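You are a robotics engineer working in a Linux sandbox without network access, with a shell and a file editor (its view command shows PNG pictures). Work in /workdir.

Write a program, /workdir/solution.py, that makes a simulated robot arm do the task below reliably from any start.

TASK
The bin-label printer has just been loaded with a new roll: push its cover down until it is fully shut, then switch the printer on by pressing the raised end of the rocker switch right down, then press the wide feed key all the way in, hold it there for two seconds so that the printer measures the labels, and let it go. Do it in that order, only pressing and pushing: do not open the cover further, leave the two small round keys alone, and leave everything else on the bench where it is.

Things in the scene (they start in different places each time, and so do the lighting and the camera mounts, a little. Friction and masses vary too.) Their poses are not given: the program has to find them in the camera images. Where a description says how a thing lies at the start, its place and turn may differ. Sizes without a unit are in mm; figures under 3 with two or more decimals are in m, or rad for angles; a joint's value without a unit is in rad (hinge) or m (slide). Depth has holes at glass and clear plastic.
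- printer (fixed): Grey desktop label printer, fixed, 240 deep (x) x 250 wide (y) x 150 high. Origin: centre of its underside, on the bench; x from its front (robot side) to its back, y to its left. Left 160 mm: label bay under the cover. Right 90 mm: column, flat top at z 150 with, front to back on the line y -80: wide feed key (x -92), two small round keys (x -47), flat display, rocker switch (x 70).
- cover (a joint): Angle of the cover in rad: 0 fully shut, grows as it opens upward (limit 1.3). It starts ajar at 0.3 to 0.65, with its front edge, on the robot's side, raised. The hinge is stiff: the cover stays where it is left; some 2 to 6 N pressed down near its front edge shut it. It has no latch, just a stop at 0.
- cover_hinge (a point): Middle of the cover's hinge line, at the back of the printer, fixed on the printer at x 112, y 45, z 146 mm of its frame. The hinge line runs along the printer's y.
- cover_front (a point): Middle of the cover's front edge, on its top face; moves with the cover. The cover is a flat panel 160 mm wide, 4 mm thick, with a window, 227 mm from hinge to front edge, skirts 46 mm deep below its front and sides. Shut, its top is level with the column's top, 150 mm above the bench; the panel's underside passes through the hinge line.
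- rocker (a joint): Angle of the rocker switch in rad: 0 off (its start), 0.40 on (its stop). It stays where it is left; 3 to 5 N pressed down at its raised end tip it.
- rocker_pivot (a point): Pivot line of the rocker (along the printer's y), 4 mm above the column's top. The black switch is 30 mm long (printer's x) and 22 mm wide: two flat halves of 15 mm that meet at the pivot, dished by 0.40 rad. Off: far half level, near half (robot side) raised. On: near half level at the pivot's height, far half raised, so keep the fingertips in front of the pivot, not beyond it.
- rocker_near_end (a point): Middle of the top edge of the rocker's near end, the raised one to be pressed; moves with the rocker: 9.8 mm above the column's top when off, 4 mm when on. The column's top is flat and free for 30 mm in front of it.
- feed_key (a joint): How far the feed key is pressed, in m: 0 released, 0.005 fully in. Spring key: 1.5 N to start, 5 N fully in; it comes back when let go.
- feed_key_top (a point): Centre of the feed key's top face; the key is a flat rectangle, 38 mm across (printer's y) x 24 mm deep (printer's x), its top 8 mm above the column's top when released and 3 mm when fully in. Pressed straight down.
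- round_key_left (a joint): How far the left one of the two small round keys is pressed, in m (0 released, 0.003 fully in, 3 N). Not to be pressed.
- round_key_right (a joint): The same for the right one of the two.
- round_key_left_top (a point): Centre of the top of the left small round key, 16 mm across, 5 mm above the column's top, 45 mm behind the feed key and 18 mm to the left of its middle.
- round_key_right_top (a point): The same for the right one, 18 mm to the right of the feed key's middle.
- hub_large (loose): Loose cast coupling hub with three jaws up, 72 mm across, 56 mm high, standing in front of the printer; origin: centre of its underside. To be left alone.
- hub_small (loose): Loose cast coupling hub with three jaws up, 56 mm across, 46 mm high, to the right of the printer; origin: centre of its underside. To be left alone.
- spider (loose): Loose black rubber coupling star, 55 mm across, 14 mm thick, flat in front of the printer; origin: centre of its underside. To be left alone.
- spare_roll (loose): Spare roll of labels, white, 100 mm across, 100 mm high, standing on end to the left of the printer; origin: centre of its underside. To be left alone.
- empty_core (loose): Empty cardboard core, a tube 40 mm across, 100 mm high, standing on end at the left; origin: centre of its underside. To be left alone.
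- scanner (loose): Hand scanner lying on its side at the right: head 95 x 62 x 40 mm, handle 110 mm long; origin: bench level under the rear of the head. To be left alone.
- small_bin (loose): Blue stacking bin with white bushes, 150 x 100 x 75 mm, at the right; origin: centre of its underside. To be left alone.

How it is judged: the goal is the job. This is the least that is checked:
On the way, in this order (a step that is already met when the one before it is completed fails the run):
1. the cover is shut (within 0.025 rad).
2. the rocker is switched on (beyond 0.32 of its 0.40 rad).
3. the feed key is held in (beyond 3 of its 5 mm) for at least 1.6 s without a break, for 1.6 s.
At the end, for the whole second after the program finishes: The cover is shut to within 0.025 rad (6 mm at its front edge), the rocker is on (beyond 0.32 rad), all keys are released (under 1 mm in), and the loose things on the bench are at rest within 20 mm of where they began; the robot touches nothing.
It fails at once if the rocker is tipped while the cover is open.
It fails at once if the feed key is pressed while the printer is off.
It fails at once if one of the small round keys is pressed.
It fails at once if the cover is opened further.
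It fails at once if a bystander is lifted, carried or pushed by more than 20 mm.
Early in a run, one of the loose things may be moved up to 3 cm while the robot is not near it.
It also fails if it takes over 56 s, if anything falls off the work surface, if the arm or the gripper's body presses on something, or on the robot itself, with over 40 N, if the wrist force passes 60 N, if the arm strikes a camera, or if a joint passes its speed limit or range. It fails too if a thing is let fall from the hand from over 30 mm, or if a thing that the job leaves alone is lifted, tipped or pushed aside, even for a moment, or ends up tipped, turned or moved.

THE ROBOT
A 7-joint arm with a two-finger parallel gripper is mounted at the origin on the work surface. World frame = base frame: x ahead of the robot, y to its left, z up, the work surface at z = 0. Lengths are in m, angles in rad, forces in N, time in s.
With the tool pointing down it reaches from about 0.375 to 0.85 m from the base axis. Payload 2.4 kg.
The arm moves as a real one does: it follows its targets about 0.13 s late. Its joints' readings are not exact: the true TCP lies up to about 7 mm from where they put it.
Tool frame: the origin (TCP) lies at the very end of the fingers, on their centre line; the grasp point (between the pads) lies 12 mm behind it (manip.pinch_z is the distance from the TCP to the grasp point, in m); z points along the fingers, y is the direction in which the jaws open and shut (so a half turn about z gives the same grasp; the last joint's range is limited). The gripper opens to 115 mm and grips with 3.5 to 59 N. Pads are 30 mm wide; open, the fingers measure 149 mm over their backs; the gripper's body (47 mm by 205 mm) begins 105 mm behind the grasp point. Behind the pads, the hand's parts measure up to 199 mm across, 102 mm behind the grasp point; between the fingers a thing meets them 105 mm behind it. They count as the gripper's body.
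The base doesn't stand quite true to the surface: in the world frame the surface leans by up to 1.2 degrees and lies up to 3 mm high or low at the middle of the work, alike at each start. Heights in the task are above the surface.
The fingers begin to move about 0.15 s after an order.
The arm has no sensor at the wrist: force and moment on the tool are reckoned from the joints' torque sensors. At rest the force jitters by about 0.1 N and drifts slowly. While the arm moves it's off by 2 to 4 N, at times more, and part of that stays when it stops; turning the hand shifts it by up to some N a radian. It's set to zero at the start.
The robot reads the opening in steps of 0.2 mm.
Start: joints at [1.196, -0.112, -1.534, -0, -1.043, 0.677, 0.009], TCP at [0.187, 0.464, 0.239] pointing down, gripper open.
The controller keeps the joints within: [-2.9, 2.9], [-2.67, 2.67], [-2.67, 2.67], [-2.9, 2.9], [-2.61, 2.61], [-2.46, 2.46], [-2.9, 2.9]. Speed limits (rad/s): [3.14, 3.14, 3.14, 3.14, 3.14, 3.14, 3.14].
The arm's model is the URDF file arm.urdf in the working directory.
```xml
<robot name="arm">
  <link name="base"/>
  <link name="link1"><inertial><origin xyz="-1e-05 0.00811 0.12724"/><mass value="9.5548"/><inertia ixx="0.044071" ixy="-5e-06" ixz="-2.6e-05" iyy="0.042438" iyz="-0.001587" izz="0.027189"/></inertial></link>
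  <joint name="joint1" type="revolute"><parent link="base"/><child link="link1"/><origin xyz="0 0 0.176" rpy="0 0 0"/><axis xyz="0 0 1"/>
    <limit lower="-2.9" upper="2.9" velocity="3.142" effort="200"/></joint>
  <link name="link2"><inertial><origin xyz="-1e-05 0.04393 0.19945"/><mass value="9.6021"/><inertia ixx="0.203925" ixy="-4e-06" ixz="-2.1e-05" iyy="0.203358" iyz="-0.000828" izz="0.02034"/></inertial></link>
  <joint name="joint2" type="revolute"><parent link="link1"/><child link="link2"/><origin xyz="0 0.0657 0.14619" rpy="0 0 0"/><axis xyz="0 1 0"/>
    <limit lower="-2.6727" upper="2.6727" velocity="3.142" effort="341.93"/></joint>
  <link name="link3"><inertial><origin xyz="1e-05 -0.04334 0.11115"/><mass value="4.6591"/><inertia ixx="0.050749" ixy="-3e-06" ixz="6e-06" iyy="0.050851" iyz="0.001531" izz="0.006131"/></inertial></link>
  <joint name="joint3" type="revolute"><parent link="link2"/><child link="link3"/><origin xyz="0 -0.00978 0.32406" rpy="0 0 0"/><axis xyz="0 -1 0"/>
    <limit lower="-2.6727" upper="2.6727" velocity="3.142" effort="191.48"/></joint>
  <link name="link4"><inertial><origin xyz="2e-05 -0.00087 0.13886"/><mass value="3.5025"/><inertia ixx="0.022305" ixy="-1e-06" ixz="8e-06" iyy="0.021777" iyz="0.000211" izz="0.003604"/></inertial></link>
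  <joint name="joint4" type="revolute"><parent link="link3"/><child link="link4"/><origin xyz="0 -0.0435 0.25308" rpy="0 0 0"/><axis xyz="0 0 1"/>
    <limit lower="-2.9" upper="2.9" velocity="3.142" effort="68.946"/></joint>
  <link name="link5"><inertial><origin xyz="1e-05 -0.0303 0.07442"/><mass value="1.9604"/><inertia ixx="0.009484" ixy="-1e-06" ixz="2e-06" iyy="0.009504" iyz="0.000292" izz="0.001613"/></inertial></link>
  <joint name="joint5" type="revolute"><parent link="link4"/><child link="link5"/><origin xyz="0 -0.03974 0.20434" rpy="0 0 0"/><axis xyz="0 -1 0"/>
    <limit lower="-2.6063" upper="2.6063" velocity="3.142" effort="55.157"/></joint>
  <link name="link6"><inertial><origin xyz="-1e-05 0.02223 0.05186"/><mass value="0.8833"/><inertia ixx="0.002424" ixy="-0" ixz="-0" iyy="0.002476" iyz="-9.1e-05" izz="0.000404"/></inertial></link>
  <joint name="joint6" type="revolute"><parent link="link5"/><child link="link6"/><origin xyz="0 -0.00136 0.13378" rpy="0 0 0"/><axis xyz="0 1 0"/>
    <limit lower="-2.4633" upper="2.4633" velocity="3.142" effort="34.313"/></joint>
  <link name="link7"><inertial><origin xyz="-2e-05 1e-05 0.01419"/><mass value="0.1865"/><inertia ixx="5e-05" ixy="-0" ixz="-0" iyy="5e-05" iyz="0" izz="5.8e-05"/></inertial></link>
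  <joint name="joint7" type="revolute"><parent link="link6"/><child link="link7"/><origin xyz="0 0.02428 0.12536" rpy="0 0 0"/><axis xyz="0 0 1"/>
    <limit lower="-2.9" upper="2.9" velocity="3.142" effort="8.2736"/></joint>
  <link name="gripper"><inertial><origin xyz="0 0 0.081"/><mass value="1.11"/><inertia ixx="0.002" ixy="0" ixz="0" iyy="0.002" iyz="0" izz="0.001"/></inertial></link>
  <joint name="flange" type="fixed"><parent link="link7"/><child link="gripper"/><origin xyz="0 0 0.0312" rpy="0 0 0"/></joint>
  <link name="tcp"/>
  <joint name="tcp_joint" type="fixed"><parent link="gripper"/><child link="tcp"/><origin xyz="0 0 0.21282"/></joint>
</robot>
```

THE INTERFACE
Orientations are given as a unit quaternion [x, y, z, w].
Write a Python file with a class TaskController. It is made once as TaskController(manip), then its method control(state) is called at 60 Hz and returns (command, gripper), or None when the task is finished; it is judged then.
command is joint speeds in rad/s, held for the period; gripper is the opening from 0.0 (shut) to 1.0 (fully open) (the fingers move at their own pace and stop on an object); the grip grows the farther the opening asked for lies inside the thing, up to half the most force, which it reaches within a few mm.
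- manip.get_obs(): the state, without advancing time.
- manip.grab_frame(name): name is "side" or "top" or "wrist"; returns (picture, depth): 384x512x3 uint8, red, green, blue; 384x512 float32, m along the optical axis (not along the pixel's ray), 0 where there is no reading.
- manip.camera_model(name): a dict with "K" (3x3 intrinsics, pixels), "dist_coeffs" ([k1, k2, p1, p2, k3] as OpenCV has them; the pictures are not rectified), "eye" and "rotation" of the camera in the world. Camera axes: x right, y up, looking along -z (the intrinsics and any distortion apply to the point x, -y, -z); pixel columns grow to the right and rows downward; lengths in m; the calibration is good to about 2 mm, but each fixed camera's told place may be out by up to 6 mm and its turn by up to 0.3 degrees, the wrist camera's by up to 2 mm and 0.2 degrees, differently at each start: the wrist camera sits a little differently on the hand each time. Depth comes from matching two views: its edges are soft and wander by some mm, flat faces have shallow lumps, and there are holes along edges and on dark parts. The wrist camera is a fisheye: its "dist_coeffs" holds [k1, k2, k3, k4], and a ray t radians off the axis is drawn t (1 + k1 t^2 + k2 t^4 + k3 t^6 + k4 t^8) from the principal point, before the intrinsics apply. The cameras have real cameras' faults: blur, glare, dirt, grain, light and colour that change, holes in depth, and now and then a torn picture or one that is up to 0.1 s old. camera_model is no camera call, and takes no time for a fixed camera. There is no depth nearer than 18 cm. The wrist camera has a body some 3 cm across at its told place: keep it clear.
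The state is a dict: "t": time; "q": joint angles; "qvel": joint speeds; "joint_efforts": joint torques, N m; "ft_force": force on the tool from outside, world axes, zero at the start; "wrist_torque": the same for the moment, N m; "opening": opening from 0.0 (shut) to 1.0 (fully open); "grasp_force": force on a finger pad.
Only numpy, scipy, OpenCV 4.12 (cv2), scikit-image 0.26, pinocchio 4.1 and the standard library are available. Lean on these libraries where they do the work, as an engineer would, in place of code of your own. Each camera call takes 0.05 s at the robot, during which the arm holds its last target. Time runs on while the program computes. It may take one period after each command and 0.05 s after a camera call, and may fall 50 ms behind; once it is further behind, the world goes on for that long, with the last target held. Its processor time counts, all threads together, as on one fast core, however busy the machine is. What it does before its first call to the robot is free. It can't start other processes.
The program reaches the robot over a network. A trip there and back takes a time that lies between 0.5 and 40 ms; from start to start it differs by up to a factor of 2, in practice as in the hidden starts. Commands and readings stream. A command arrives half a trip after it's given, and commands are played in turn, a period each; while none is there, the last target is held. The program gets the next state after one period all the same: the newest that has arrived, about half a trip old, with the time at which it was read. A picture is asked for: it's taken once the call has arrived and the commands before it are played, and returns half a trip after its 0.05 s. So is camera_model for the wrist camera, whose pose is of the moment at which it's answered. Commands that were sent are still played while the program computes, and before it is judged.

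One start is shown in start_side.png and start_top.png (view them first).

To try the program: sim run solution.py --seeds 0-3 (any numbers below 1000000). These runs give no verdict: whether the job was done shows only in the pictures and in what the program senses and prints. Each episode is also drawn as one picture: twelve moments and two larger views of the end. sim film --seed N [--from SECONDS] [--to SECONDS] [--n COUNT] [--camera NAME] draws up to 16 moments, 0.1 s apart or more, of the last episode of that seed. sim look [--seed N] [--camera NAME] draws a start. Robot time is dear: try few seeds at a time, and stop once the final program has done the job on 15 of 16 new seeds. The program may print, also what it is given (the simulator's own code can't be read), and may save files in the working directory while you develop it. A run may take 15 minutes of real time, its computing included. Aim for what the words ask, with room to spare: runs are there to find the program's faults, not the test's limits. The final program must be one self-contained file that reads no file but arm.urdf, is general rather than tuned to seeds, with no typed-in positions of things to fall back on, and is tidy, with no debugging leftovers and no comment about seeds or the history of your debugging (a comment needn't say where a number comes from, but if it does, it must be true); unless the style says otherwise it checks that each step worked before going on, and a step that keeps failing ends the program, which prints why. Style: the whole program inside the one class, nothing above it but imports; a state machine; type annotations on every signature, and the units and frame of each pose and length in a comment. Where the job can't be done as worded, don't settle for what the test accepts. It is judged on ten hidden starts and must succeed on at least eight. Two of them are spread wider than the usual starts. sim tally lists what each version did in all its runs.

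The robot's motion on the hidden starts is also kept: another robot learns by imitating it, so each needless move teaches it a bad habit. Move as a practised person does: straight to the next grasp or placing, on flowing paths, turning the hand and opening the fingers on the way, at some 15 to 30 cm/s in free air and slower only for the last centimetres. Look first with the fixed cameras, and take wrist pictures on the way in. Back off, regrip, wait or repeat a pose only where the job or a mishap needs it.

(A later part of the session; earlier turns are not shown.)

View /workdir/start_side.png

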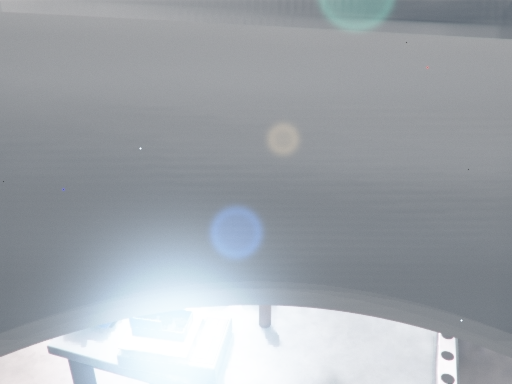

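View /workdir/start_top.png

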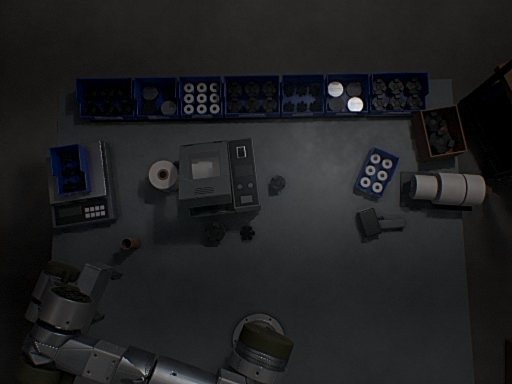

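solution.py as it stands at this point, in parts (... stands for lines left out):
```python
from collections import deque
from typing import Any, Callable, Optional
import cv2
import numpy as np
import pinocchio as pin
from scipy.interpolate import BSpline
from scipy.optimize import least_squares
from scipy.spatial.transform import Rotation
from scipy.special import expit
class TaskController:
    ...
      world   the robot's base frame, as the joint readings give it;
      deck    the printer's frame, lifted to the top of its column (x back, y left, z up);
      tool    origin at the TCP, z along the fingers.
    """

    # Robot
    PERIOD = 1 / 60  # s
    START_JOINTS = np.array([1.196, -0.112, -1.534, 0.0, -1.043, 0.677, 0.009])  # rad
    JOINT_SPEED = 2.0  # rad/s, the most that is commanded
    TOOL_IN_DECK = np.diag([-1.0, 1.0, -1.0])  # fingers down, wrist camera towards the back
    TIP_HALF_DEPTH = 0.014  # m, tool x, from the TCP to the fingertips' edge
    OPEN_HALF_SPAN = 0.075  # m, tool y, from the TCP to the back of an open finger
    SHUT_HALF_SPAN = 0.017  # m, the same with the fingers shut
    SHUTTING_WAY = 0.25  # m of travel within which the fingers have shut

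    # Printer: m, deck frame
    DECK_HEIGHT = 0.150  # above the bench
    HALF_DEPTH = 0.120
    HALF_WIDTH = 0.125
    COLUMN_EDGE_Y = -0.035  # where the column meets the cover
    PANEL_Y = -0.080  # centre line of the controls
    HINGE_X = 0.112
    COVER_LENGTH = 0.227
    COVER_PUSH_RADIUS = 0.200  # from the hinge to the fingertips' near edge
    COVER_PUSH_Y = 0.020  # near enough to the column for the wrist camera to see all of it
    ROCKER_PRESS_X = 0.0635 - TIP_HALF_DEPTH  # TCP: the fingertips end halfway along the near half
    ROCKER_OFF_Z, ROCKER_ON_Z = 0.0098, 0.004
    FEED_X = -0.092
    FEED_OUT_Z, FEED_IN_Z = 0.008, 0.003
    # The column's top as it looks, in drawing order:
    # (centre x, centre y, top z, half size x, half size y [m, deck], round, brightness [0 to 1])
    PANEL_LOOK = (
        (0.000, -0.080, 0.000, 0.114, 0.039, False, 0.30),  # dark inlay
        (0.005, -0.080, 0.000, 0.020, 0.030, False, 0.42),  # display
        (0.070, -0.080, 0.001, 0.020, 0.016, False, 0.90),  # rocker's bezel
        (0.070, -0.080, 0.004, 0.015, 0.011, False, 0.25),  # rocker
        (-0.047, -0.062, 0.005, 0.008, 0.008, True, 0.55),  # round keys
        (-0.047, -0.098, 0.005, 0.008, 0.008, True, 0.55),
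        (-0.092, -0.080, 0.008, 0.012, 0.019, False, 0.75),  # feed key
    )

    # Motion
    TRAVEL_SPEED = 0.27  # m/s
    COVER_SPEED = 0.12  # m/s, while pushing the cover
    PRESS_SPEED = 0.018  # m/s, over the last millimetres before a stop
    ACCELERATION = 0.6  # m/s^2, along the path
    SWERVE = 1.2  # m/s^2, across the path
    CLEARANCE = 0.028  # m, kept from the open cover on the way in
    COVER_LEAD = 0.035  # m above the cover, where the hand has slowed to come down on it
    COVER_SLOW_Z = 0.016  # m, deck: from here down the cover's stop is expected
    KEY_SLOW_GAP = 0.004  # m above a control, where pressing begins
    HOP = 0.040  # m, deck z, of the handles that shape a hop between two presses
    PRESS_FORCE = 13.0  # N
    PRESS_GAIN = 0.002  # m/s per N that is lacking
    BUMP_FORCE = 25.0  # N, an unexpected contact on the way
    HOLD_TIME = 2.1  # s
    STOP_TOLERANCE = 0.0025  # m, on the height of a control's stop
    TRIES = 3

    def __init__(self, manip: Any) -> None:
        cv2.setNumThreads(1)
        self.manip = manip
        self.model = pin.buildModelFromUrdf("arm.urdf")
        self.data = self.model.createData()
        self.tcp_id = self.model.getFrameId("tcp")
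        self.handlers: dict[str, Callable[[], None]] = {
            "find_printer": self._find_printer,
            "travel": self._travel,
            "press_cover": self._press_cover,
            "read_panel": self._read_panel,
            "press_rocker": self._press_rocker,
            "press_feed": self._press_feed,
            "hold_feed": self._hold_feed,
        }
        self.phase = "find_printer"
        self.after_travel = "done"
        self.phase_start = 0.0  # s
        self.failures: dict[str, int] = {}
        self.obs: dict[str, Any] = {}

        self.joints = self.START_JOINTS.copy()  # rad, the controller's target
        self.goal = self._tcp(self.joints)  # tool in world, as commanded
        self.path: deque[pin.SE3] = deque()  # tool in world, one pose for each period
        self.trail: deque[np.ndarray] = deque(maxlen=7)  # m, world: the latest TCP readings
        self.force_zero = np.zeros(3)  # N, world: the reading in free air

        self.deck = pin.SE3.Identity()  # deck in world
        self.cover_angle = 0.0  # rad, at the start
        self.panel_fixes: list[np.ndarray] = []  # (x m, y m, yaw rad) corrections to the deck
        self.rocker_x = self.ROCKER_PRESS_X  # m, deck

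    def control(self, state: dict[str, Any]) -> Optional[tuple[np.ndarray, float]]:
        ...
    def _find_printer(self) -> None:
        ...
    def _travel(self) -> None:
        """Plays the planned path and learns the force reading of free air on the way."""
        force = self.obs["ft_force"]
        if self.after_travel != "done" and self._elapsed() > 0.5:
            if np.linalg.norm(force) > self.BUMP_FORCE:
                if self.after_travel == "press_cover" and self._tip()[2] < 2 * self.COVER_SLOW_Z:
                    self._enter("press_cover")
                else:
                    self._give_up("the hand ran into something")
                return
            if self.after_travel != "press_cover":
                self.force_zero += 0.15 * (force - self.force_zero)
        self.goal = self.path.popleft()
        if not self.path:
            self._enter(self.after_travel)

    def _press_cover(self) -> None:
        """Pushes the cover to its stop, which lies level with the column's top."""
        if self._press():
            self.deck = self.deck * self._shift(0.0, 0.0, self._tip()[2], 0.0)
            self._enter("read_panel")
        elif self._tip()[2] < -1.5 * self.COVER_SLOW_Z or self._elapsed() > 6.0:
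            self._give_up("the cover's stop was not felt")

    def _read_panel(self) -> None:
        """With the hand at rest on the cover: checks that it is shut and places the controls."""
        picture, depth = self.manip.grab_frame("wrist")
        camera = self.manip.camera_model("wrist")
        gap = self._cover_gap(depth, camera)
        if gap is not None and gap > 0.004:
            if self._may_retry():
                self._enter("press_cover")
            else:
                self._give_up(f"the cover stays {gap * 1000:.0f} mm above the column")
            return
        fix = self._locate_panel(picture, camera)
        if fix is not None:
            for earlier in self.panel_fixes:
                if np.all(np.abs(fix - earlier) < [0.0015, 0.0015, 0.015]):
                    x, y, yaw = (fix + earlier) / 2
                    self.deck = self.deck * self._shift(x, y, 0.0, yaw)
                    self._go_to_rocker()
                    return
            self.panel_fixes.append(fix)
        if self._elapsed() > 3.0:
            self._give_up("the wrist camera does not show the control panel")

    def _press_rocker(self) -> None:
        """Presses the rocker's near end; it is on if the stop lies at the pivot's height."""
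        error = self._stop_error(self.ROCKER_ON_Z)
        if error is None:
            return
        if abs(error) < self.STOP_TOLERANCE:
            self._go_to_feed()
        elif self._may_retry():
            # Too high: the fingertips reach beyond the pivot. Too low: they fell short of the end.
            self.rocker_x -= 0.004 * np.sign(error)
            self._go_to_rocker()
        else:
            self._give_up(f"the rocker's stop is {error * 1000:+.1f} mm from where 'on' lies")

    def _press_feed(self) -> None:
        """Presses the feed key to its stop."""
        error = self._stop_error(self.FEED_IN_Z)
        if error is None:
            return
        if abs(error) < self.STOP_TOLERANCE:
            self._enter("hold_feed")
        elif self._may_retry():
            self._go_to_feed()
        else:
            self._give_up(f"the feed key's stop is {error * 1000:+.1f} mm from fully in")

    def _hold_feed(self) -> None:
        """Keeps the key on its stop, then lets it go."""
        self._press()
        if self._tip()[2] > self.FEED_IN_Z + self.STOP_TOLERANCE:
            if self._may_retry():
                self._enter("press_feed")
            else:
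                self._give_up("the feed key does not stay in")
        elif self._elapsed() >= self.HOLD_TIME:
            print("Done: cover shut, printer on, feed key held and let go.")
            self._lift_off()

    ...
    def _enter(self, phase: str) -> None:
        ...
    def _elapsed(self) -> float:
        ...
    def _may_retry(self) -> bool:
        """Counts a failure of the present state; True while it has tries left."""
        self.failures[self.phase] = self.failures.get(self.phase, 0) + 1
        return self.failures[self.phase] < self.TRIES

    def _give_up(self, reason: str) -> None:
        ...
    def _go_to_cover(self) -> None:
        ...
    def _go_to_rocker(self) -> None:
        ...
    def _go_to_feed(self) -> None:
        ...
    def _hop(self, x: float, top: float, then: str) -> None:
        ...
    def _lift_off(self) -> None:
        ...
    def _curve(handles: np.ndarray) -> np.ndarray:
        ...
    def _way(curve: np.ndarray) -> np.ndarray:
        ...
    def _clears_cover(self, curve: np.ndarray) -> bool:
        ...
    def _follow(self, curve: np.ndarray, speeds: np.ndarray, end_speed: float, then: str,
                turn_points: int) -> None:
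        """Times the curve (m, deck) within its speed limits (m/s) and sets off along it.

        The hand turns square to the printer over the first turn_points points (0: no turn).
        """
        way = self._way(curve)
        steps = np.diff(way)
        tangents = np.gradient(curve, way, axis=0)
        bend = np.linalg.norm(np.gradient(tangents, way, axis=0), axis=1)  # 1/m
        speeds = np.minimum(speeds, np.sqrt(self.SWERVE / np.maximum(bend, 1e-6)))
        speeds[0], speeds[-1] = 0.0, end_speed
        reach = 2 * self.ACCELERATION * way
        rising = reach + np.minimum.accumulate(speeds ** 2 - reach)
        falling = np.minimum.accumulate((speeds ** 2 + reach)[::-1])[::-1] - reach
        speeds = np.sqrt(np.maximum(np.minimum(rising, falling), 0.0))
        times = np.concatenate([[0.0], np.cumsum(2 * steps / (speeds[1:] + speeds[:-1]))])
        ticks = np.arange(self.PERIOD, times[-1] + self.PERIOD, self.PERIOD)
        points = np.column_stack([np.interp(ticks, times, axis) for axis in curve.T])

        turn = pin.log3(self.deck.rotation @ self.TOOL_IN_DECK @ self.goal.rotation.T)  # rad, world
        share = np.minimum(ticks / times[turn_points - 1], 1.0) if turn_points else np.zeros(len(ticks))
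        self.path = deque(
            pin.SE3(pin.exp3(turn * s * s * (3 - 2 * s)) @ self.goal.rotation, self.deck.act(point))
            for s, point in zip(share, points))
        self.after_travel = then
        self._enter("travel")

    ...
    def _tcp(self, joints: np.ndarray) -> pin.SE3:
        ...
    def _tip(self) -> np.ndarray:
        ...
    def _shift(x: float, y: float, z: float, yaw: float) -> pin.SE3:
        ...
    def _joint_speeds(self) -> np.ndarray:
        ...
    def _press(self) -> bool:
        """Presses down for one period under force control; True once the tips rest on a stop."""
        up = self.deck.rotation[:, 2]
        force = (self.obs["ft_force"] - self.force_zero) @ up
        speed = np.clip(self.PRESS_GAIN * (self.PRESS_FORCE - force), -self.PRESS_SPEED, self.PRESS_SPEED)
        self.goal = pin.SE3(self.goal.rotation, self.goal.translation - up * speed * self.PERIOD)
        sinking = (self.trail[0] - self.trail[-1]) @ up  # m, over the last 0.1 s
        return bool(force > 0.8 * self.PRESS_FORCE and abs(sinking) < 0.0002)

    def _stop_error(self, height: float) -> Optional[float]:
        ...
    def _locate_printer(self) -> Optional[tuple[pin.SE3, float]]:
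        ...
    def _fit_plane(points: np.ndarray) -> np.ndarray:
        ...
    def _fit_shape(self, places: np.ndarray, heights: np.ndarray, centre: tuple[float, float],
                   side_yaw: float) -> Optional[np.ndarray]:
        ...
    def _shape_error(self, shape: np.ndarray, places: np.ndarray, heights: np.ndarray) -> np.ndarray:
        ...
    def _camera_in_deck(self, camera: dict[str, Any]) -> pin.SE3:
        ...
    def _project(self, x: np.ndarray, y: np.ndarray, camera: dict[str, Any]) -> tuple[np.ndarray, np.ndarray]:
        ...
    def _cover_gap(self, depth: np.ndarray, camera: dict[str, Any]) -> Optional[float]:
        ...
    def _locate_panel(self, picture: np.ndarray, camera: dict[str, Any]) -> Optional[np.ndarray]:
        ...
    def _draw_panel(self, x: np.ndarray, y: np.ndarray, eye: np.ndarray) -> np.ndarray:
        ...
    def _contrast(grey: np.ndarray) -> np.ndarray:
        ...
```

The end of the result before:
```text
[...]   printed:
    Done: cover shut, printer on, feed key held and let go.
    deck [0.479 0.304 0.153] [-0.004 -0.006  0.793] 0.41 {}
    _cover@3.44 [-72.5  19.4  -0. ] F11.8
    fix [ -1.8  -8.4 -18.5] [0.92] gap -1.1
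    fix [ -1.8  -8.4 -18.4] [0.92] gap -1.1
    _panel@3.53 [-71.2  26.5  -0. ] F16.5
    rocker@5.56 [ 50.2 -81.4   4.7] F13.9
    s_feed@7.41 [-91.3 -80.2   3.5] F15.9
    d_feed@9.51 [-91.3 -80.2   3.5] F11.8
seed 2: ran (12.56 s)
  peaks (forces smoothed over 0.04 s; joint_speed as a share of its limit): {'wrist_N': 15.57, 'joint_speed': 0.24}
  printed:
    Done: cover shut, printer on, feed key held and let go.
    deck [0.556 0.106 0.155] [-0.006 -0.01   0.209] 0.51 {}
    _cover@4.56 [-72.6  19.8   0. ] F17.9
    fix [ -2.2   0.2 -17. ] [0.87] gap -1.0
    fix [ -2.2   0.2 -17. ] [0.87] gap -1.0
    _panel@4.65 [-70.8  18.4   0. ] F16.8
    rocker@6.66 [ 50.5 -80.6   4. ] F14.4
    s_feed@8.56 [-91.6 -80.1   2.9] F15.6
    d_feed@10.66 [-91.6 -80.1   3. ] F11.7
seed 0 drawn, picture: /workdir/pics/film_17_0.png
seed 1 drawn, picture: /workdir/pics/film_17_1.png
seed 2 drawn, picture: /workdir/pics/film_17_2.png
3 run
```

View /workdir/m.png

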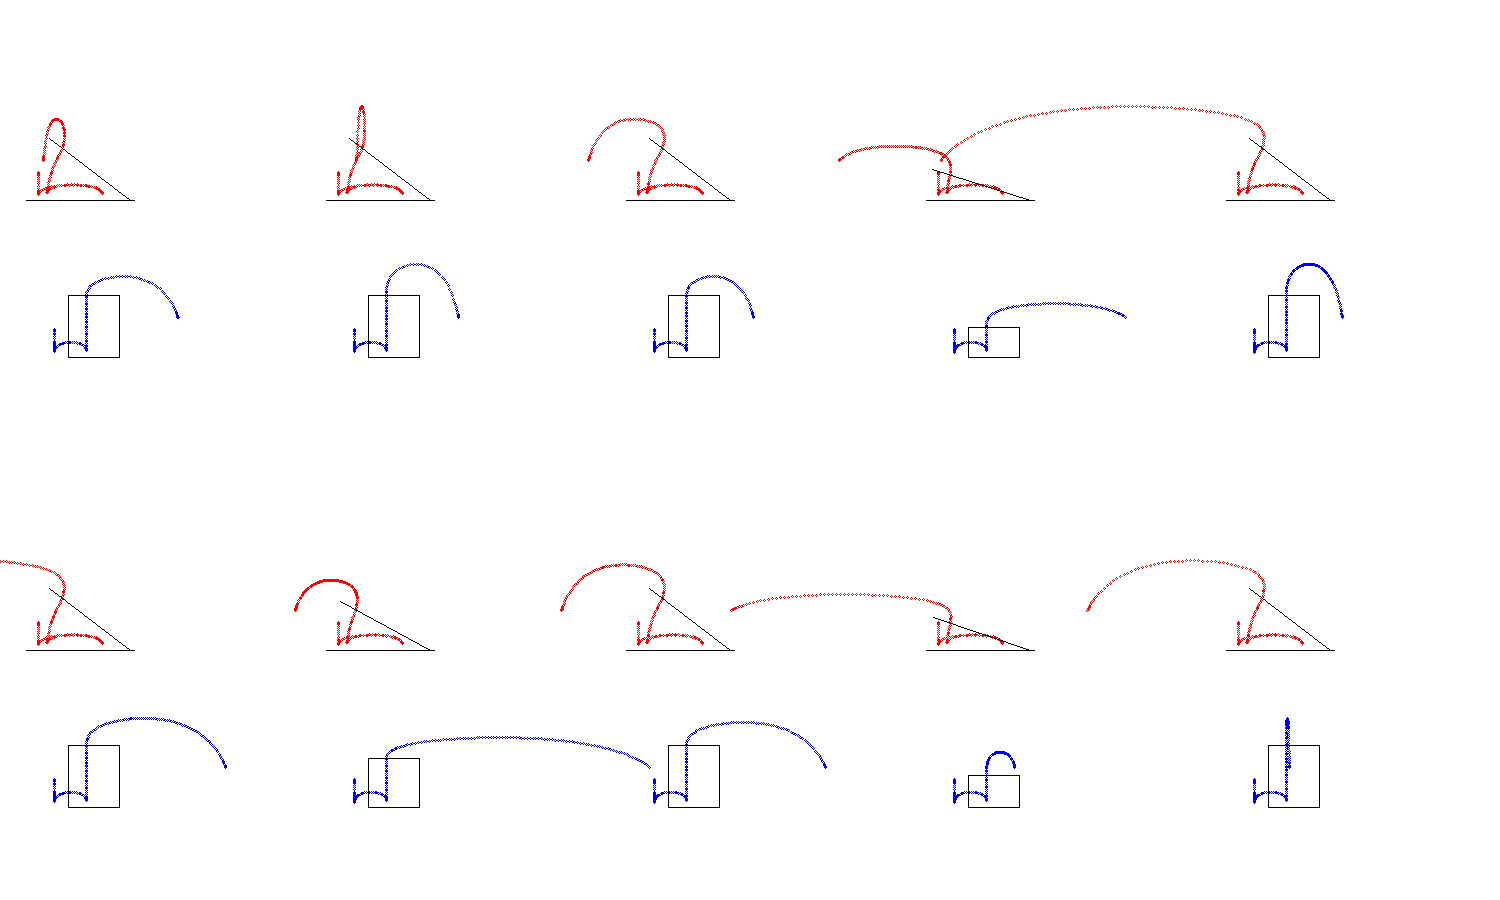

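```bash
cd /workdir; cat > tr.py <<'E'
import pickle,sys,numpy as np,cv2
fs=sys.argv[1:];img=np.full((330*len(fs),1800,3),255,np.uint8)
for j,f in enumerate(fs):
    L=pickle.load(open(f,'rb'))['log'];t=np.array([l[0] for l in L]);o=330*j+280
    def pl(y,s,c): cv2.polylines(img,[np.c_[t*130,o-np.clip(y*s,-45,270)].astype(np.int32)],False,c)
    for v in range(0,26,5): cv2.line(img,(0,o-v*10),(1800,o-v*10),(220,220,220));cv2.putText(img,str(v),(0,o-v*10),0,.4,(0,0,0))
    pl(np.array([l[2][2] for l in L]),1e4,(255,0,0));pl(np.array([l[3][2] for l in L]),1e4,(255,190,120));pl(np.array([l[4][2] for l in L]),10,(0,0,255))
    X=np.array([l[2] for l in L]);pl(np.r_[0,np.linalg.norm(np.diff(X,axis=0),axis=1)/np.maximum(np.diff(t),1/60)],500,(0,160,0))
cv2.imwrite('m.png',img)
E
python tr.py data/run_*; sim film --seed 1 --from 4.6 --to 11.4 --n 12 --camera wrist
```

View /workdir/m.png

View /workdir/pics/film_17_0.png

```text
picture: /workdir/pics/part_0_1.png
```

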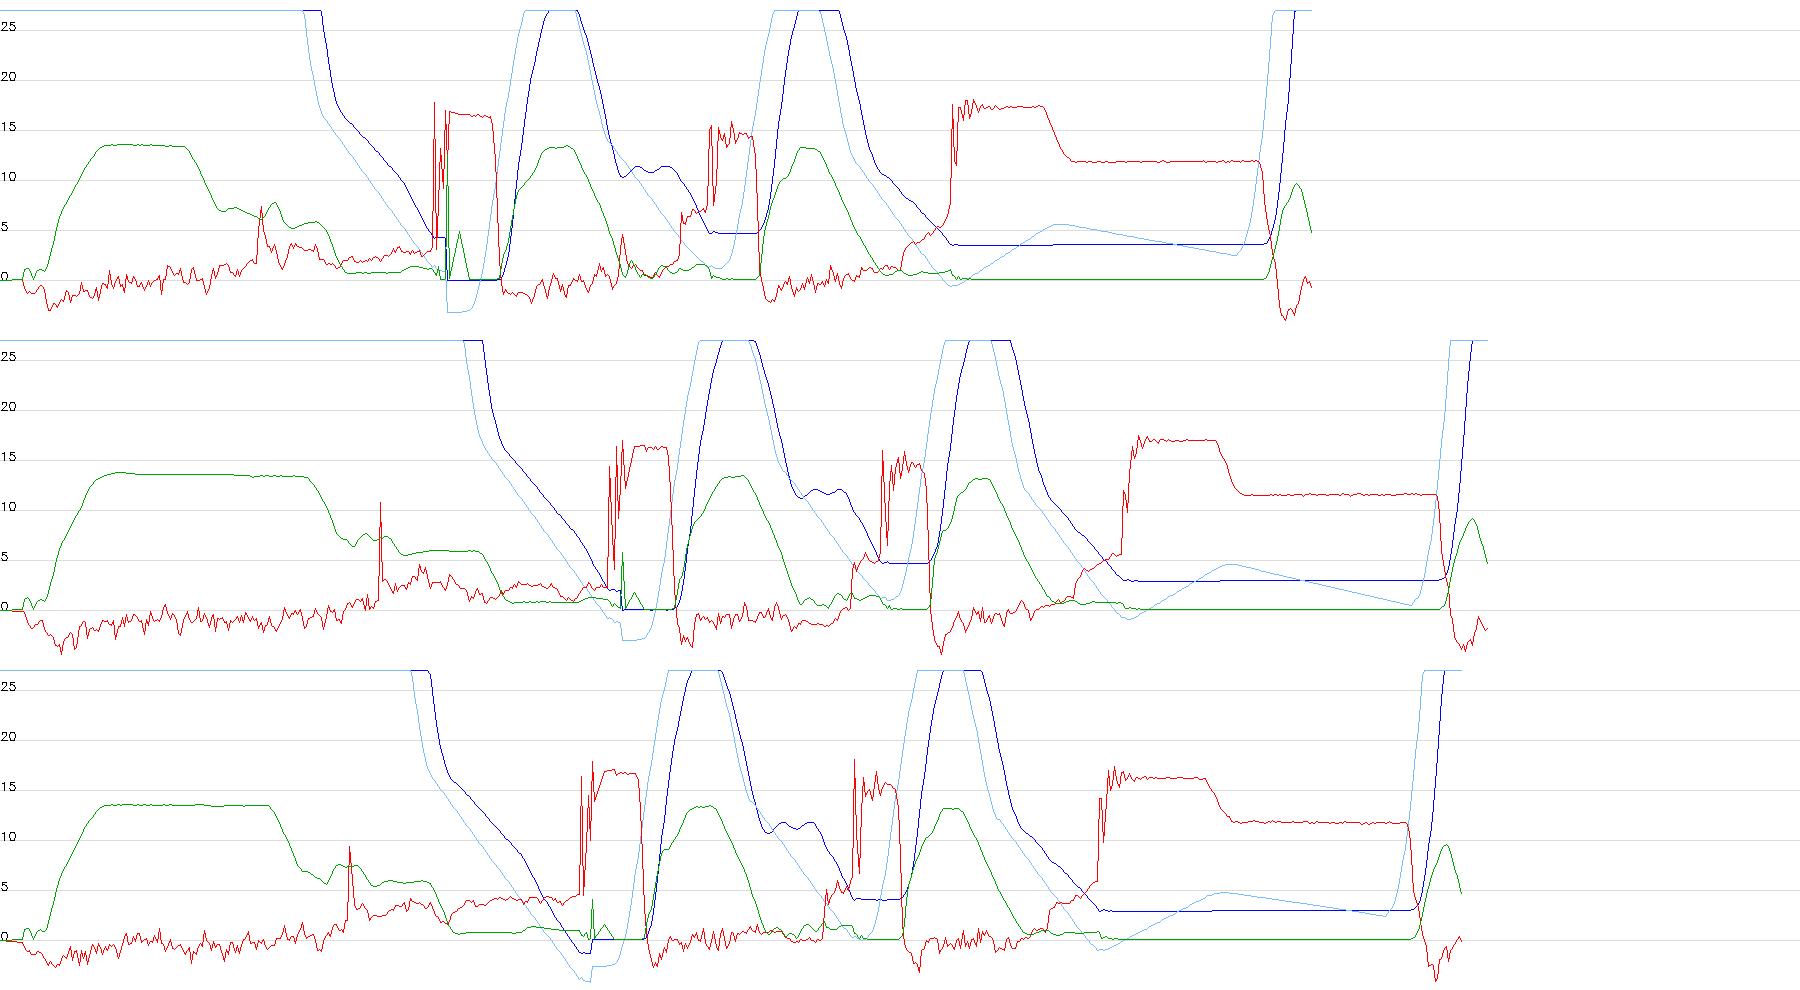

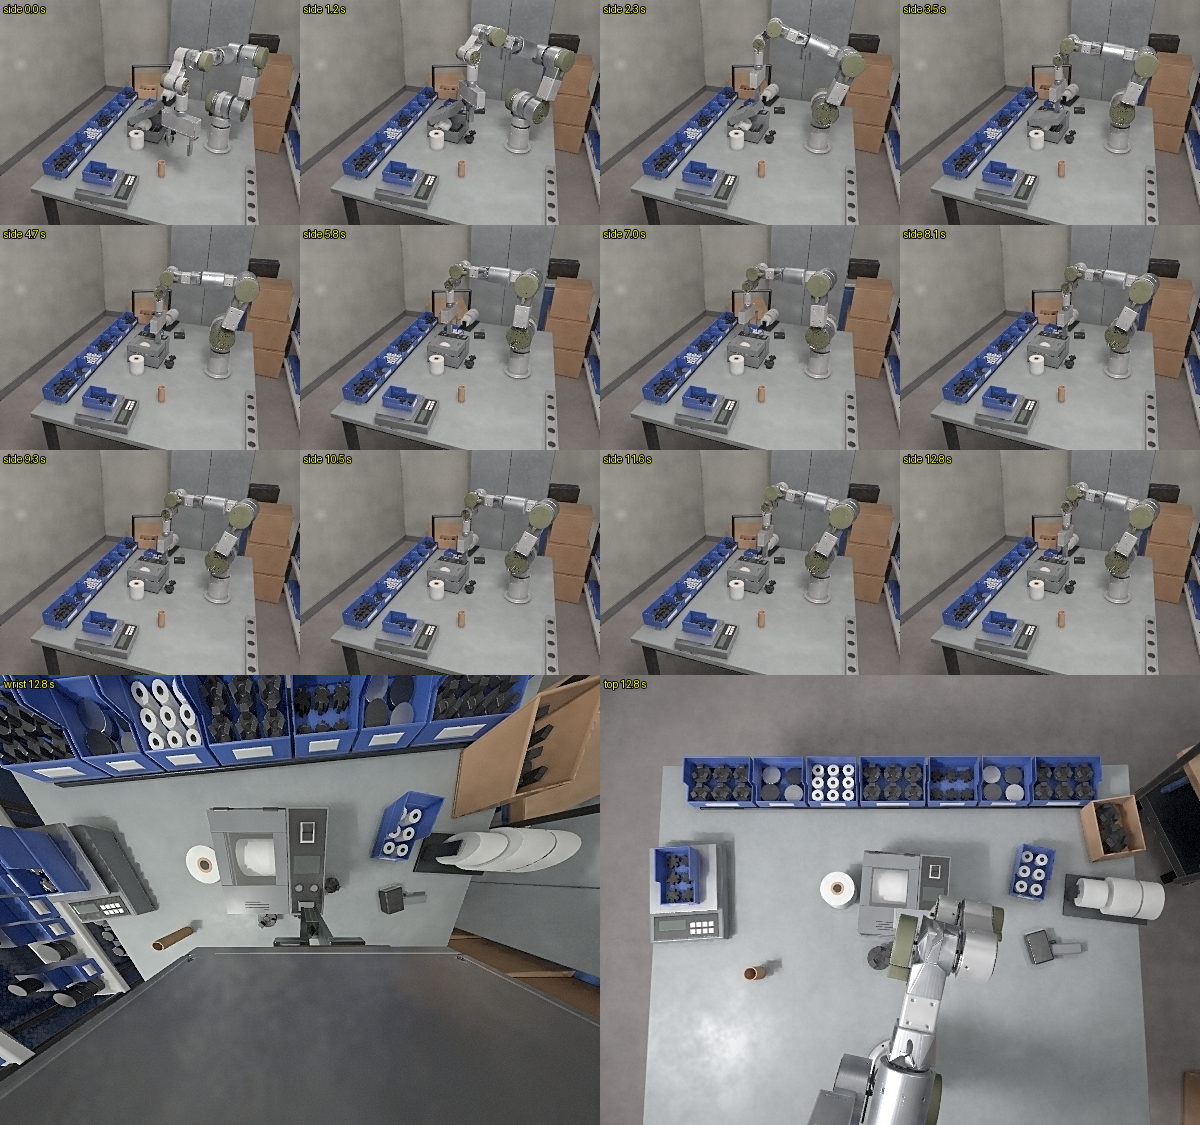

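```bash
cd /workdir; python - <<'E'
s=open('solution.py').read()
def rep(a,b):
    global s
    assert a in s,a
    s=s.replace(a,b)
rep('COVER_SPEED = 0.12','COVER_SPEED = 0.10')
rep('COVER_SLOW_Z = 0.016','COVER_SLOW_Z = 0.012')
rep('< 2 * self.COVER_SLOW_Z','< 3 * self.COVER_SLOW_Z')
rep('< -1.5 * self.COVER_SLOW_Z','< -2 * self.COVER_SLOW_Z')
rep('''    SWERVE = 1.2  # m/s^2, across the path
''','''    SWERVE = 0.9  # m/s^2, across the path
    EASING = 0.22  # s, time constant with which the speed dies away before a press
''')
rep('''        speeds[0], speeds[-1] = 0.0, end_speed
''','''        if end_speed:
            speeds = np.minimum(speeds, end_speed + (way[-1] - way) / self.EASING)
        speeds[0], speeds[-1] = 0.0, end_speed
''')
rep('KEY_SLOW_GAP = 0.004','KEY_SLOW_GAP = 0.003')
rep('''    PRESS_FORCE = 13.0  # N
''','''    PRESS_FORCE = 13.0  # N, at a first try
    RETRY_FORCE = 3.0  # N more for each try that has failed
''')
rep('''        speed = np.clip(self.PRESS_GAIN * (self.PRESS_FORCE - force), -self.PRESS_SPEED, self.PRESS_SPEED)
''','''        wanted = self.PRESS_FORCE + self.RETRY_FORCE * min(sum(self.failures.values()), self.TRIES)
        speed = np.clip(self.PRESS_GAIN * (wanted - force), 0.0, self.PRESS_SPEED)
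''')
rep('force > 0.8 * self.PRESS_FORCE','force > 0.85 * wanted')
rep('''        """Keeps the key on its stop, then lets it go."""
        self._press()
''','''        """Keeps still with the key on its stop, then lets it go."""
''')
open('solution.py','w').write(s)
E
rm data/run_*
(cat solution.py dbg_tail.py; echo "TaskController.ROCKER_PRESS_X-=0.012; TaskController.TRIES=4") > p1.py; (cat solution.py dbg_tail.py; echo "TaskController.ROCKER_PRESS_X+=0.016; TaskController.TRIES=4") > p2.py; sim run p1.py --seeds 3; sim run p2.py --seeds 4; python tr.py data/run_*
```

View /workdir/m.png

```text
seed 3: ran (16.43 s, 0.07 s of it while the program computed)
  peaks (forces smoothed over 0.04 s; joint_speed as a share of its limit): {'wrist_N': 22.59, 'joint_speed': 0.24}
  printed:
    Done: cover shut, printer on, feed key held and let go.
    deck [ 0.521 -0.045  0.155] [-0.005 -0.009 -0.242] 0.34 {'press_rocker': 2}
    _cover@4.47 [-72.9  19.5   0. ] F15.9
    fix [  7.2   6.  -39.5] [0.89] gap -0.5
    fix [  7.2   6.  -39.5] [0.89] gap -0.4
    _panel@4.56 [-80.6  10.4  -0. ] F18.0
    rocker@6.83 [ 38.2 -80.3   0.3] F10.1
    rocker@8.67 [ 40.8 -80.    0.3] F13.3
    rocker@10.40 [ 45.8 -80.    3.9] F15.8
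    s_feed@12.42 [-92.2 -80.    2.5] F15.4
    d_feed@14.53 [-92.2 -80.    2.4] F21.2
seed 3 drawn, picture: /workdir/pics/film_18_3.png
1 run
seed 4: ran (14.06 s)
  peaks (forces smoothed over 0.04 s; joint_speed as a share of its limit): {'wrist_N': 20.28, 'joint_speed': 0.24}
  printed:
    Done: cover shut, printer on, feed key held and let go.
    deck [0.543 0.185 0.154] [-0.007 -0.006  0.283] 0.53 {'press_rocker': 1}
    _cover@4.12 [-72.9  19.   -0. ] F18.9
    fix [ 10.4   0.5 -30.1] [0.83] gap -1.0
    fix [ 10.4   0.4 -30.2] [0.83] gap -1.0
    _panel@4.22 [-83.8  16.    0. ] F17.9
    rocker@6.34 [ 66.3 -80.3   6.6] F16.7
    rocker@7.94 [ 61.6 -80.1   5.8] F14.4
    s_feed@10.04 [-92.  -80.1   2.8] F18.1
    d_feed@12.16 [-92.  -80.1   2.7] F21.1
seed 4 drawn, picture: /workdir/pics/film_19_4.png
1 run
```

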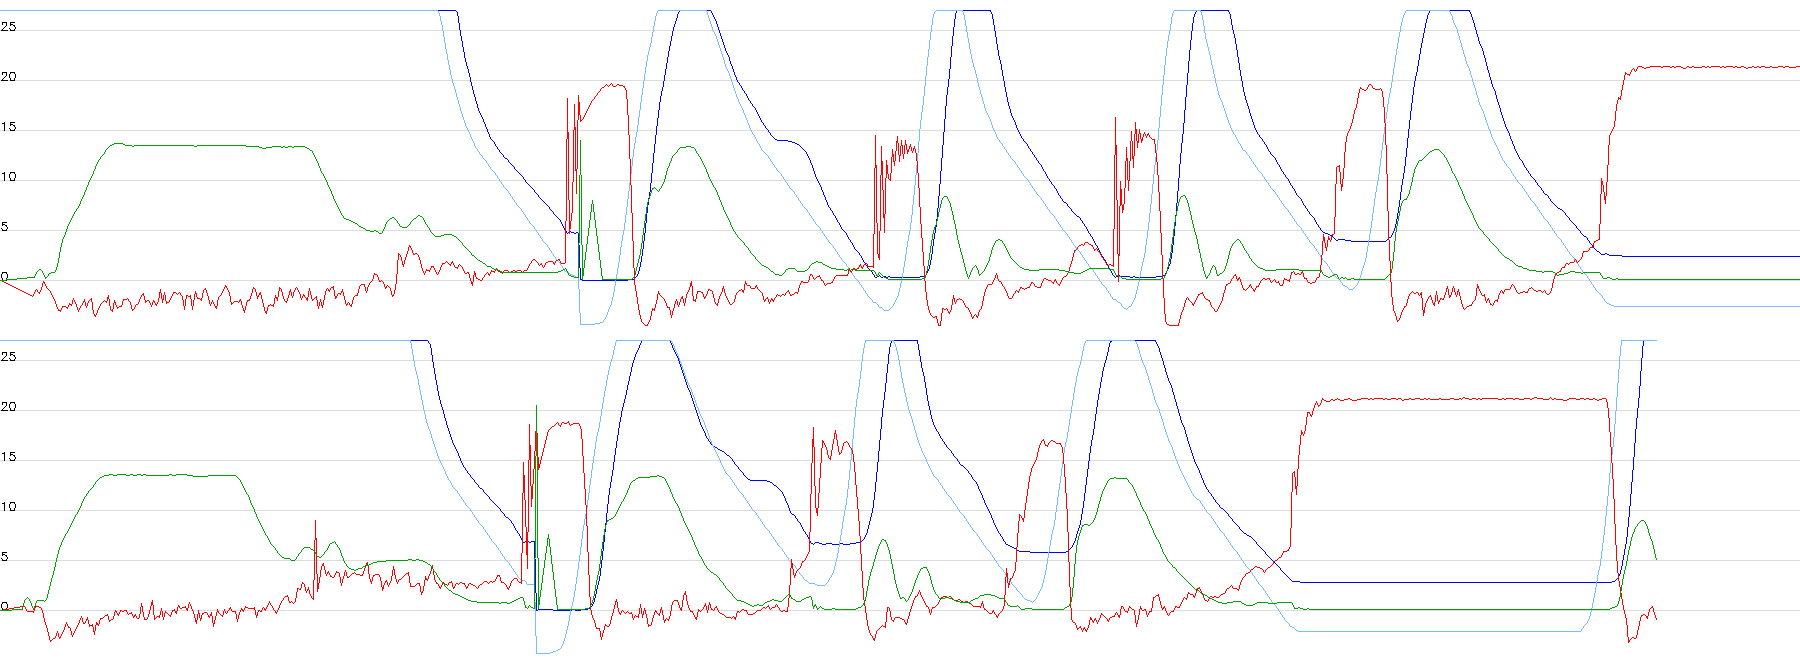

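```bash
cd /workdir; python - <<'E'
s=open('solution.py').read()
def rep(a,b):
    global s
    assert a in s,a
    s=s.replace(a,b)
rep('TIP_HALF_DEPTH = 0.014','TIP_HALF_DEPTH = 0.015')
rep('0.0635 - TIP_HALF_DEPTH  # TCP: the fingertips end halfway along the near half','0.064 - TIP_HALF_DEPTH  # of the TCP: the fingertips end 6 mm short of the pivot')
rep('''    STOP_TOLERANCE = 0.0025  # m, on the height of a control's stop
''','''    STOP_TOLERANCE = 0.002  # m, on the height of a control's stop
    ROCKER_TOLERANCE = 0.0012  # m, the most that the near end may stand above 'on' (0.08 rad)
''')
rep('''        self.rocker_x = self.ROCKER_PRESS_X  # m, deck
''','''        self.rocker_x = self.ROCKER_PRESS_X  # m, deck
        self.rocker_error = np.inf  # m above 'on', where the last press ended
''')
rep('''        if abs(error) < self.STOP_TOLERANCE:
            self._go_to_feed()
''','''        # Fingertips that straddle the pivot sink deeper when moved; the rocker's own stop repeats.
        repeated = abs(error - self.rocker_error) < 0.0003
        self.rocker_error = error
        if abs(error) < self.STOP_TOLERANCE and (error < self.ROCKER_TOLERANCE or repeated):
            print(f"Rocker on: its stop is {error * 1000:+.1f} mm from the expected height.")
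            self._go_to_feed()
''')
rep('''            self._enter("hold_feed")
''','''            print(f"Feed key in: its stop is {error * 1000:+.1f} mm from the expected height.")
            self._enter("hold_feed")
''')
rep('''                    x, y, yaw = (fix + earlier) / 2
''','''                    seen = "not seen" if gap is None else f"{gap * 1000:+.1f} mm"
                    print(f"Cover on its stop; height over the column: {seen}.")
                    x, y, yaw = (fix + earlier) / 2
''')
rep('''            print("Done: cover shut, printer on, feed key held and let go.")
''','''            print(f"Feed key held for {self._elapsed():.1f} s; letting go.")
''')
rep('''        self.failures[self.phase] = self''','''        print(f"The check in {self.phase} failed.")
        self.failures[self.phase] = self''')
rep("    START_JOINTS = np.array([1.196, -0.112, -1.534, 0.0, -1.043, 0.677, 0.009])  # rad\n","    # rad: the controller's first target, from which the first readings sag a little\n    START_JOINTS = np.array([1.196, -0.112, -1.534, 0.0, -1.043, 0.677, 0.009])\n")
open('solution.py','w').write(s)
E
rm data/run_*
(cat solution.py dbg_tail.py; echo "TaskController.ROCKER_PRESS_X+=0.0125") > p2.py; sim run p2.py --seeds 4;  cat solution.py dbg_tail.py > dbg.py; sim run dbg.py --seeds 8-9; sed -n 1,260p solution.py
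```

```text
seed 4: ran (14.12 s)
  peaks (forces smoothed over 0.04 s; joint_speed as a share of its limit): {'wrist_N': 20.48, 'joint_speed': 0.24}
  printed:
    Cover on its stop; height over the column: -0.9 mm.
    The check in press_rocker failed.
    Rocker on: its stop is +0.7 mm from the expected height.
    Feed key in: its stop is -0.2 mm from the expected height.
    Feed key held for 2.1 s; letting go.
    deck [0.543 0.185 0.154] [-0.007 -0.006  0.282] 0.53 {'press_rocker': 1}
    _cover@4.14 [-71.9  19.    0. ] F18.4
    fix [ 10.4   0.5 -30.1] [0.83] gap -0.9
    fix [ 10.5   0.5 -30.4] [0.83] gap -0.9
    _panel@4.23 [-82.9  16.   -0. ] F18.1
    rocker@6.38 [ 62.2 -80.3   5.9] F16.1
    rocker@8.03 [ 57.7 -80.1   4.7] F14.2
    s_feed@10.11 [-92.  -80.1   2.8] F17.8
    d_feed@12.22 [-92.  -80.1   2.7] F21.3
seed 4 drawn, picture: /workdir/pics/film_20_4.png
1 run
seed 8: ran (13.27 s)
  peaks (forces smoothed over 0.04 s; joint_speed as a share of its limit): {'wrist_N': 17.64, 'joint_speed': 0.24}
  printed:
    Cover on its stop; height over the column: -0.9 mm.
    Rocker on: its stop is +0.4 mm from the expected height.
    Feed key in: its stop is -0.3 mm from the expected height.
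    Feed key held for 2.1 s; letting go.
    deck [0.552 0.14  0.154] [-0.004 -0.007  0.053] 0.61 {}
    _cover@4.95 [-72.4  20.   -0. ] F15.8
    fix [  5.5   4.3 -14.2] [0.81] gap -0.8
    fix [  5.5   4.3 -14.3] [0.81] gap -0.9
    _panel@5.05 [-78.1  14.6  -0. ] F17.6
    rocker@7.20 [ 49.4 -79.9   4.4] F13.5
    s_feed@9.25 [-92.1 -80.    2.7] F15.0
    d_feed@11.37 [-92.1 -80.    2.7] F17.9
seed 9: ran (13.29 s, 0.05 s of it while the program computed)
  peaks (forces smoothed over 0.04 s; joint_speed as a share of its limit): {'wrist_N': 17.16, 'joint_speed': 0.24}
  printed:
    Cover on its stop; height over the column: -0.7 mm.
    Rocker on: its stop is +0.3 mm from the expected height.
    Feed key in: its stop is -0.3 mm from the expected height.
    Feed key held for 2.1 s; letting go.
    deck [0.527 0.032 0.154] [-0.005 -0.009 -0.055] 0.55 {}
    _cover@4.97 [-71.8  19.9   0. ] F17.2
    fix [ -0.6  -3.5 -30.7] [0.88] gap -0.8
    fix [ -0.6  -3.5 -30.7] [0.88] gap -0.7
    _panel@5.07 [-71.9  21.2   0. ] F17.4
    rocker@7.26 [ 49.4 -80.1   4.3] F10.5
    s_feed@9.28 [-92.3 -80.1   2.7] F13.5
    d_feed@11.39 [-92.3 -80.1   2.7] F15.6
seed 8 drawn, picture: /workdir/pics/film_22_8.png
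seed 9 drawn, picture: /workdir/pics/film_22_9.png
2 run
from collections import deque
from typing import Any, Callable, Optional

import cv2
import numpy as np
import pinocchio as pin
from scipy.interpolate import BSpline
from scipy.optimize import least_squares
from scipy.spatial.transform import Rotation
from scipy.special import expit


class TaskController:
    """Shuts the printer's cover, switches the printer on and holds its feed key.

    The top camera finds the printer. The shut fingertips push the cover down along its arc;
    its stop gives the height of the printer's top, and the wrist camera then places the control
    panel relative to the hand. Each press goes on to a firm stop, whose height is checked.

    Units: m, rad, s, N. Frames:
      world   the robot's base frame, as the joint readings give it;
      deck    the printer's frame, lifted to the top of its column (x back, y left, z up);
      tool    origin at the TCP, z along the fingers.
    """

    # Robot
    PERIOD = 1 / 60  # s
    # rad: the controller's first target, from which the first readings sag a little
    START_JOINTS = np.array([1.196, -0.112, -1.534, 0.0, -1.043, 0.677, 0.009])
    JOINT_SPEED = 2.0  # rad/s, the most that is commanded
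    TOOL_IN_DECK = np.diag([-1.0, 1.0, -1.0])  # fingers down, wrist camera towards the back
    TIP_HALF_DEPTH = 0.015  # m, tool x, from the TCP to the fingertips' edge
    OPEN_HALF_SPAN = 0.075  # m, tool y, from the TCP to the back of an open finger
    SHUT_HALF_SPAN = 0.017  # m, the same with the fingers shut
    SHUTTING_WAY = 0.25  # m of travel within which the fingers have shut

    # Printer: m, deck frame
    DECK_HEIGHT = 0.150  # above the bench
    HALF_DEPTH = 0.120
    HALF_WIDTH = 0.125
    COLUMN_EDGE_Y = -0.035  # where the column meets the cover
    PANEL_Y = -0.080  # centre line of the controls
    HINGE_X = 0.112
    COVER_LENGTH = 0.227
    COVER_PUSH_RADIUS = 0.200  # from the hinge to the fingertips' near edge
    COVER_PUSH_Y = 0.020  # near enough to the column for the wrist camera to see all of it
    ROCKER_PRESS_X = 0.064 - TIP_HALF_DEPTH  # of the TCP: the fingertips end 6 mm short of the pivot
    ROCKER_OFF_Z, ROCKER_ON_Z = 0.0098, 0.004
    FEED_X = -0.092
    FEED_OUT_Z, FEED_IN_Z = 0.008, 0.003
    # The column's top as it looks, in drawing order:
    # (centre x, centre y, top z, half size x, half size y [m, deck], round, brightness [0 to 1])
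    PANEL_LOOK = (
        (0.000, -0.080, 0.000, 0.114, 0.039, False, 0.30),  # dark inlay
        (0.005, -0.080, 0.000, 0.020, 0.030, False, 0.42),  # display
        (0.070, -0.080, 0.001, 0.020, 0.016, False, 0.90),  # rocker's bezel
        (0.070, -0.080, 0.004, 0.015, 0.011, False, 0.25),  # rocker
        (-0.047, -0.062, 0.005, 0.008, 0.008, True, 0.55),  # round keys
        (-0.047, -0.098, 0.005, 0.008, 0.008, True, 0.55),
        (-0.092, -0.080, 0.008, 0.012, 0.019, False, 0.75),  # feed key
    )

    # Motion
    TRAVEL_SPEED = 0.27  # m/s
    COVER_SPEED = 0.10  # m/s, while pushing the cover
    PRESS_SPEED = 0.018  # m/s, over the last millimetres before a stop
    ACCELERATION = 0.6  # m/s^2, along the path
    SWERVE = 0.9  # m/s^2, across the path
    EASING = 0.22  # s, time constant with which the speed dies away before a press
    CLEARANCE = 0.028  # m, kept from the open cover on the way in
    COVER_LEAD = 0.035  # m above the cover, where the hand has slowed to come down on it
    COVER_SLOW_Z = 0.012  # m, deck: from here down the cover's stop is expected
    KEY_SLOW_GAP = 0.003  # m above a control, where pressing begins
    HOP = 0.040  # m, deck z, of the handles that shape a hop between two presses
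    PRESS_FORCE = 13.0  # N, at a first try
    RETRY_FORCE = 3.0  # N more for each try that has failed
    PRESS_GAIN = 0.002  # m/s per N that is lacking
    BUMP_FORCE = 25.0  # N, an unexpected contact on the way
    HOLD_TIME = 2.1  # s
    STOP_TOLERANCE = 0.002  # m, on the height of a control's stop
    ROCKER_TOLERANCE = 0.0012  # m, the most that the near end may stand above 'on' (0.08 rad)
    TRIES = 3

    def __init__(self, manip: Any) -> None:
        cv2.setNumThreads(1)
        self.manip = manip
        self.model = pin.buildModelFromUrdf("arm.urdf")
        self.data = self.model.createData()
        self.tcp_id = self.model.getFrameId("tcp")
        self.handlers: dict[str, Callable[[], None]] = {
            "find_printer": self._find_printer,
            "travel": self._travel,
            "press_cover": self._press_cover,
            "read_panel": self._read_panel,
            "press_rocker": self._press_rocker,
            "press_feed": self._press_feed,
            "hold_feed": self._hold_feed,
        }
        self.phase = "find_printer"
        self.after_travel = "done"
        self.phase_start = 0.0  # s
        self.failures: dict[str, int] = {}
        self.obs: dict[str, Any] = {}

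        self.joints = self.START_JOINTS.copy()  # rad, the controller's target
        self.goal = self._tcp(self.joints)  # tool in world, as commanded
        self.path: deque[pin.SE3] = deque()  # tool in world, one pose for each period
        self.trail: deque[np.ndarray] = deque(maxlen=7)  # m, world: the latest TCP readings
        self.force_zero = np.zeros(3)  # N, world: the reading in free air

        self.deck = pin.SE3.Identity()  # deck in world
        self.cover_angle = 0.0  # rad, at the start
        self.panel_fixes: list[np.ndarray] = []  # (x m, y m, yaw rad) corrections to the deck
        self.rocker_x = self.ROCKER_PRESS_X  # m, deck
        self.rocker_error = np.inf  # m above 'on', where the last press ended

    def control(self, state: dict[str, Any]) -> Optional[tuple[np.ndarray, float]]:
        """Runs the present state for one period; the fingers are kept shut throughout."""
        if self.phase == "done":
            return None
        self.obs = state
        self.trail.append(self._tcp(state["q"]).translation)
        self.handlers[self.phase]()
        return self._joint_speeds(), 0.0

    # ------------------------------------------------------------------ states

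    def _find_printer(self) -> None:
        """Looks with the top camera before the arm moves."""
        found = self._locate_printer()
        if found is not None:
            self.deck, self.cover_angle = found
            self._go_to_cover()
        elif self._elapsed() > 5.0:
            print("Stopped: the top camera does not show the printer.")
            self._enter("done")

    def _travel(self) -> None:
        """Plays the planned path and learns the force reading of free air on the way."""
        force = self.obs["ft_force"]
        if self.after_travel != "done" and self._elapsed() > 0.5:
            if np.linalg.norm(force) > self.BUMP_FORCE:
                if self.after_travel == "press_cover" and self._tip()[2] < 3 * self.COVER_SLOW_Z:
                    self._enter("press_cover")
                else:
                    self._give_up("the hand ran into something")
                return
            if self.after_travel != "press_cover":
                self.force_zero += 0.15 * (force - self.force_zero)
        self.goal = self.path.popleft()
        if not self.path:
            self._enter(self.after_travel)

    def _press_cover(self) -> None:
        """Pushes the cover to its stop, which lies level with the column's top."""
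        if self._press():
            self.deck = self.deck * self._shift(0.0, 0.0, self._tip()[2], 0.0)
            self._enter("read_panel")
        elif self._tip()[2] < -2 * self.COVER_SLOW_Z or self._elapsed() > 6.0:
            self._give_up("the cover's stop was not felt")

    def _read_panel(self) -> None:
        """With the hand at rest on the cover: checks that it is shut and places the controls."""
        picture, depth = self.manip.grab_frame("wrist")
        camera = self.manip.camera_model("wrist")
        gap = self._cover_gap(depth, camera)
        if gap is not None and gap > 0.004:
            if self._may_retry():
                self._enter("press_cover")
            else:
                self._give_up(f"the cover stays {gap * 1000:.0f} mm above the column")
            return
        fix = self._locate_panel(picture, camera)
        if fix is not None:
            for earlier in self.panel_fixes:
                if np.all(np.abs(fix - earlier) < [0.0015, 0.0015, 0.015]):
                    seen = "not seen" if gap is None else f"{gap * 1000:+.1f} mm"
                    print(f"Cover on its stop; height over the column: {seen}.")
                    x, y, yaw = (fix + earlier) / 2
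                    self.deck = self.deck * self._shift(x, y, 0.0, yaw)
                    self._go_to_rocker()
                    return
            self.panel_fixes.append(fix)
        if self._elapsed() > 3.0:
            self._give_up("the wrist camera does not show the control panel")

    def _press_rocker(self) -> None:
        """Presses the rocker's near end; it is on if the stop lies at the pivot's height."""
        error = self._stop_error(self.ROCKER_ON_Z)
        if error is None:
            return
        # Fingertips that straddle the pivot sink deeper when moved; the rocker's own stop repeats.
        repeated = abs(error - self.rocker_error) < 0.0003
        self.rocker_error = error
        if abs(error) < self.STOP_TOLERANCE and (error < self.ROCKER_TOLERANCE or repeated):
            print(f"Rocker on: its stop is {error * 1000:+.1f} mm from the expected height.")
            self._go_to_feed()
        elif self._may_retry():
            # Too high: the fingertips reach beyond the pivot. Too low: they fell short of the end.
            self.rocker_x -= 0.004 * np.sign(error)
            self._go_to_rocker()
        else:
            self._give_up(f"the rocker's stop is {error * 1000:+.1f} mm from where 'on' lies")

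    def _press_feed(self) -> None:
        """Presses the feed key to its stop."""
        error = self._stop_error(self.FEED_IN_Z)
        if error is None:
            return
        if abs(error) < self.STOP_TOLERANCE:
            print(f"Feed key in: its stop is {error * 1000:+.1f} mm from the expected height.")
            self._enter("hold_feed")
        elif self._may_retry():
            self._go_to_feed()
        else:
            self._give_up(f"the feed key's stop is {error * 1000:+.1f} mm from fully in")

    def _hold_feed(self) -> None:
        """Keeps still with the key on its stop, then lets it go."""
        if self._tip()[2] > self.FEED_IN_Z + self.STOP_TOLERANCE:
            if self._may_retry():
                self._enter("press_feed")
            else:
                self._give_up("the feed key does not stay in")
        elif self._elapsed() >= self.HOLD_TIME:
            print(f"Feed key held for {self._elapsed():.1f} s; letting go.")
            self._lift_off()

    # ------------------------------------------------------------------ transitions

    def _enter(self, phase: str) -> None:
        self.phase = phase
        self.phase_start = self.obs["t"]

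    def _elapsed(self) -> float:
        """Time in the present state, s."""
        return self.obs["t"] - self.phase_start

    def _may_retry(self) -> bool:
        """Counts a failure of the present state; True while it has tries left."""
        print(f"The check in {self.phase} failed.")
        self.failures[self.phase] = self.failures.get(self.phase, 0) + 1
        return self.failures[self.phase] < self.TRIES

    def _give_up(self, reason: str) -> None:
        print(f"Stopped: {reason}.")
        self._lift_off()

    def _go_to_cover(self) -> None:
        """One sweep: the lowest arch that clears the open cover, then down along the cover's arc."""
        start = self.deck.actInv(self.goal.translation)  # m, deck, as all points here
        angles = np.linspace(self.cover_angle, self.COVER_SLOW_Z / self.COVER_PUSH_RADIUS, 5)
        arc = np.column_stack([
            self.HINGE_X + self.TIP_HALF_DEPTH - self.COVER_PUSH_RADIUS * np.cos(angles),
            np.full_like(angles, self.COVER_PUSH_Y),
            self.COVER_PUSH_RADIUS * np.sin(angles)])
        lead = arc[0] + [0.0, 0.0, self.COVER_LEAD]
        for level in lead[2] + np.arange(0.03, 0.20, 0.01):
            leave = np.append(start[:2] + 0.15 * (lead[:2] - start[:2]), level)
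            curve = self._curve(np.vstack([start, leave, np.append(lead[:2], level), arc]))
```

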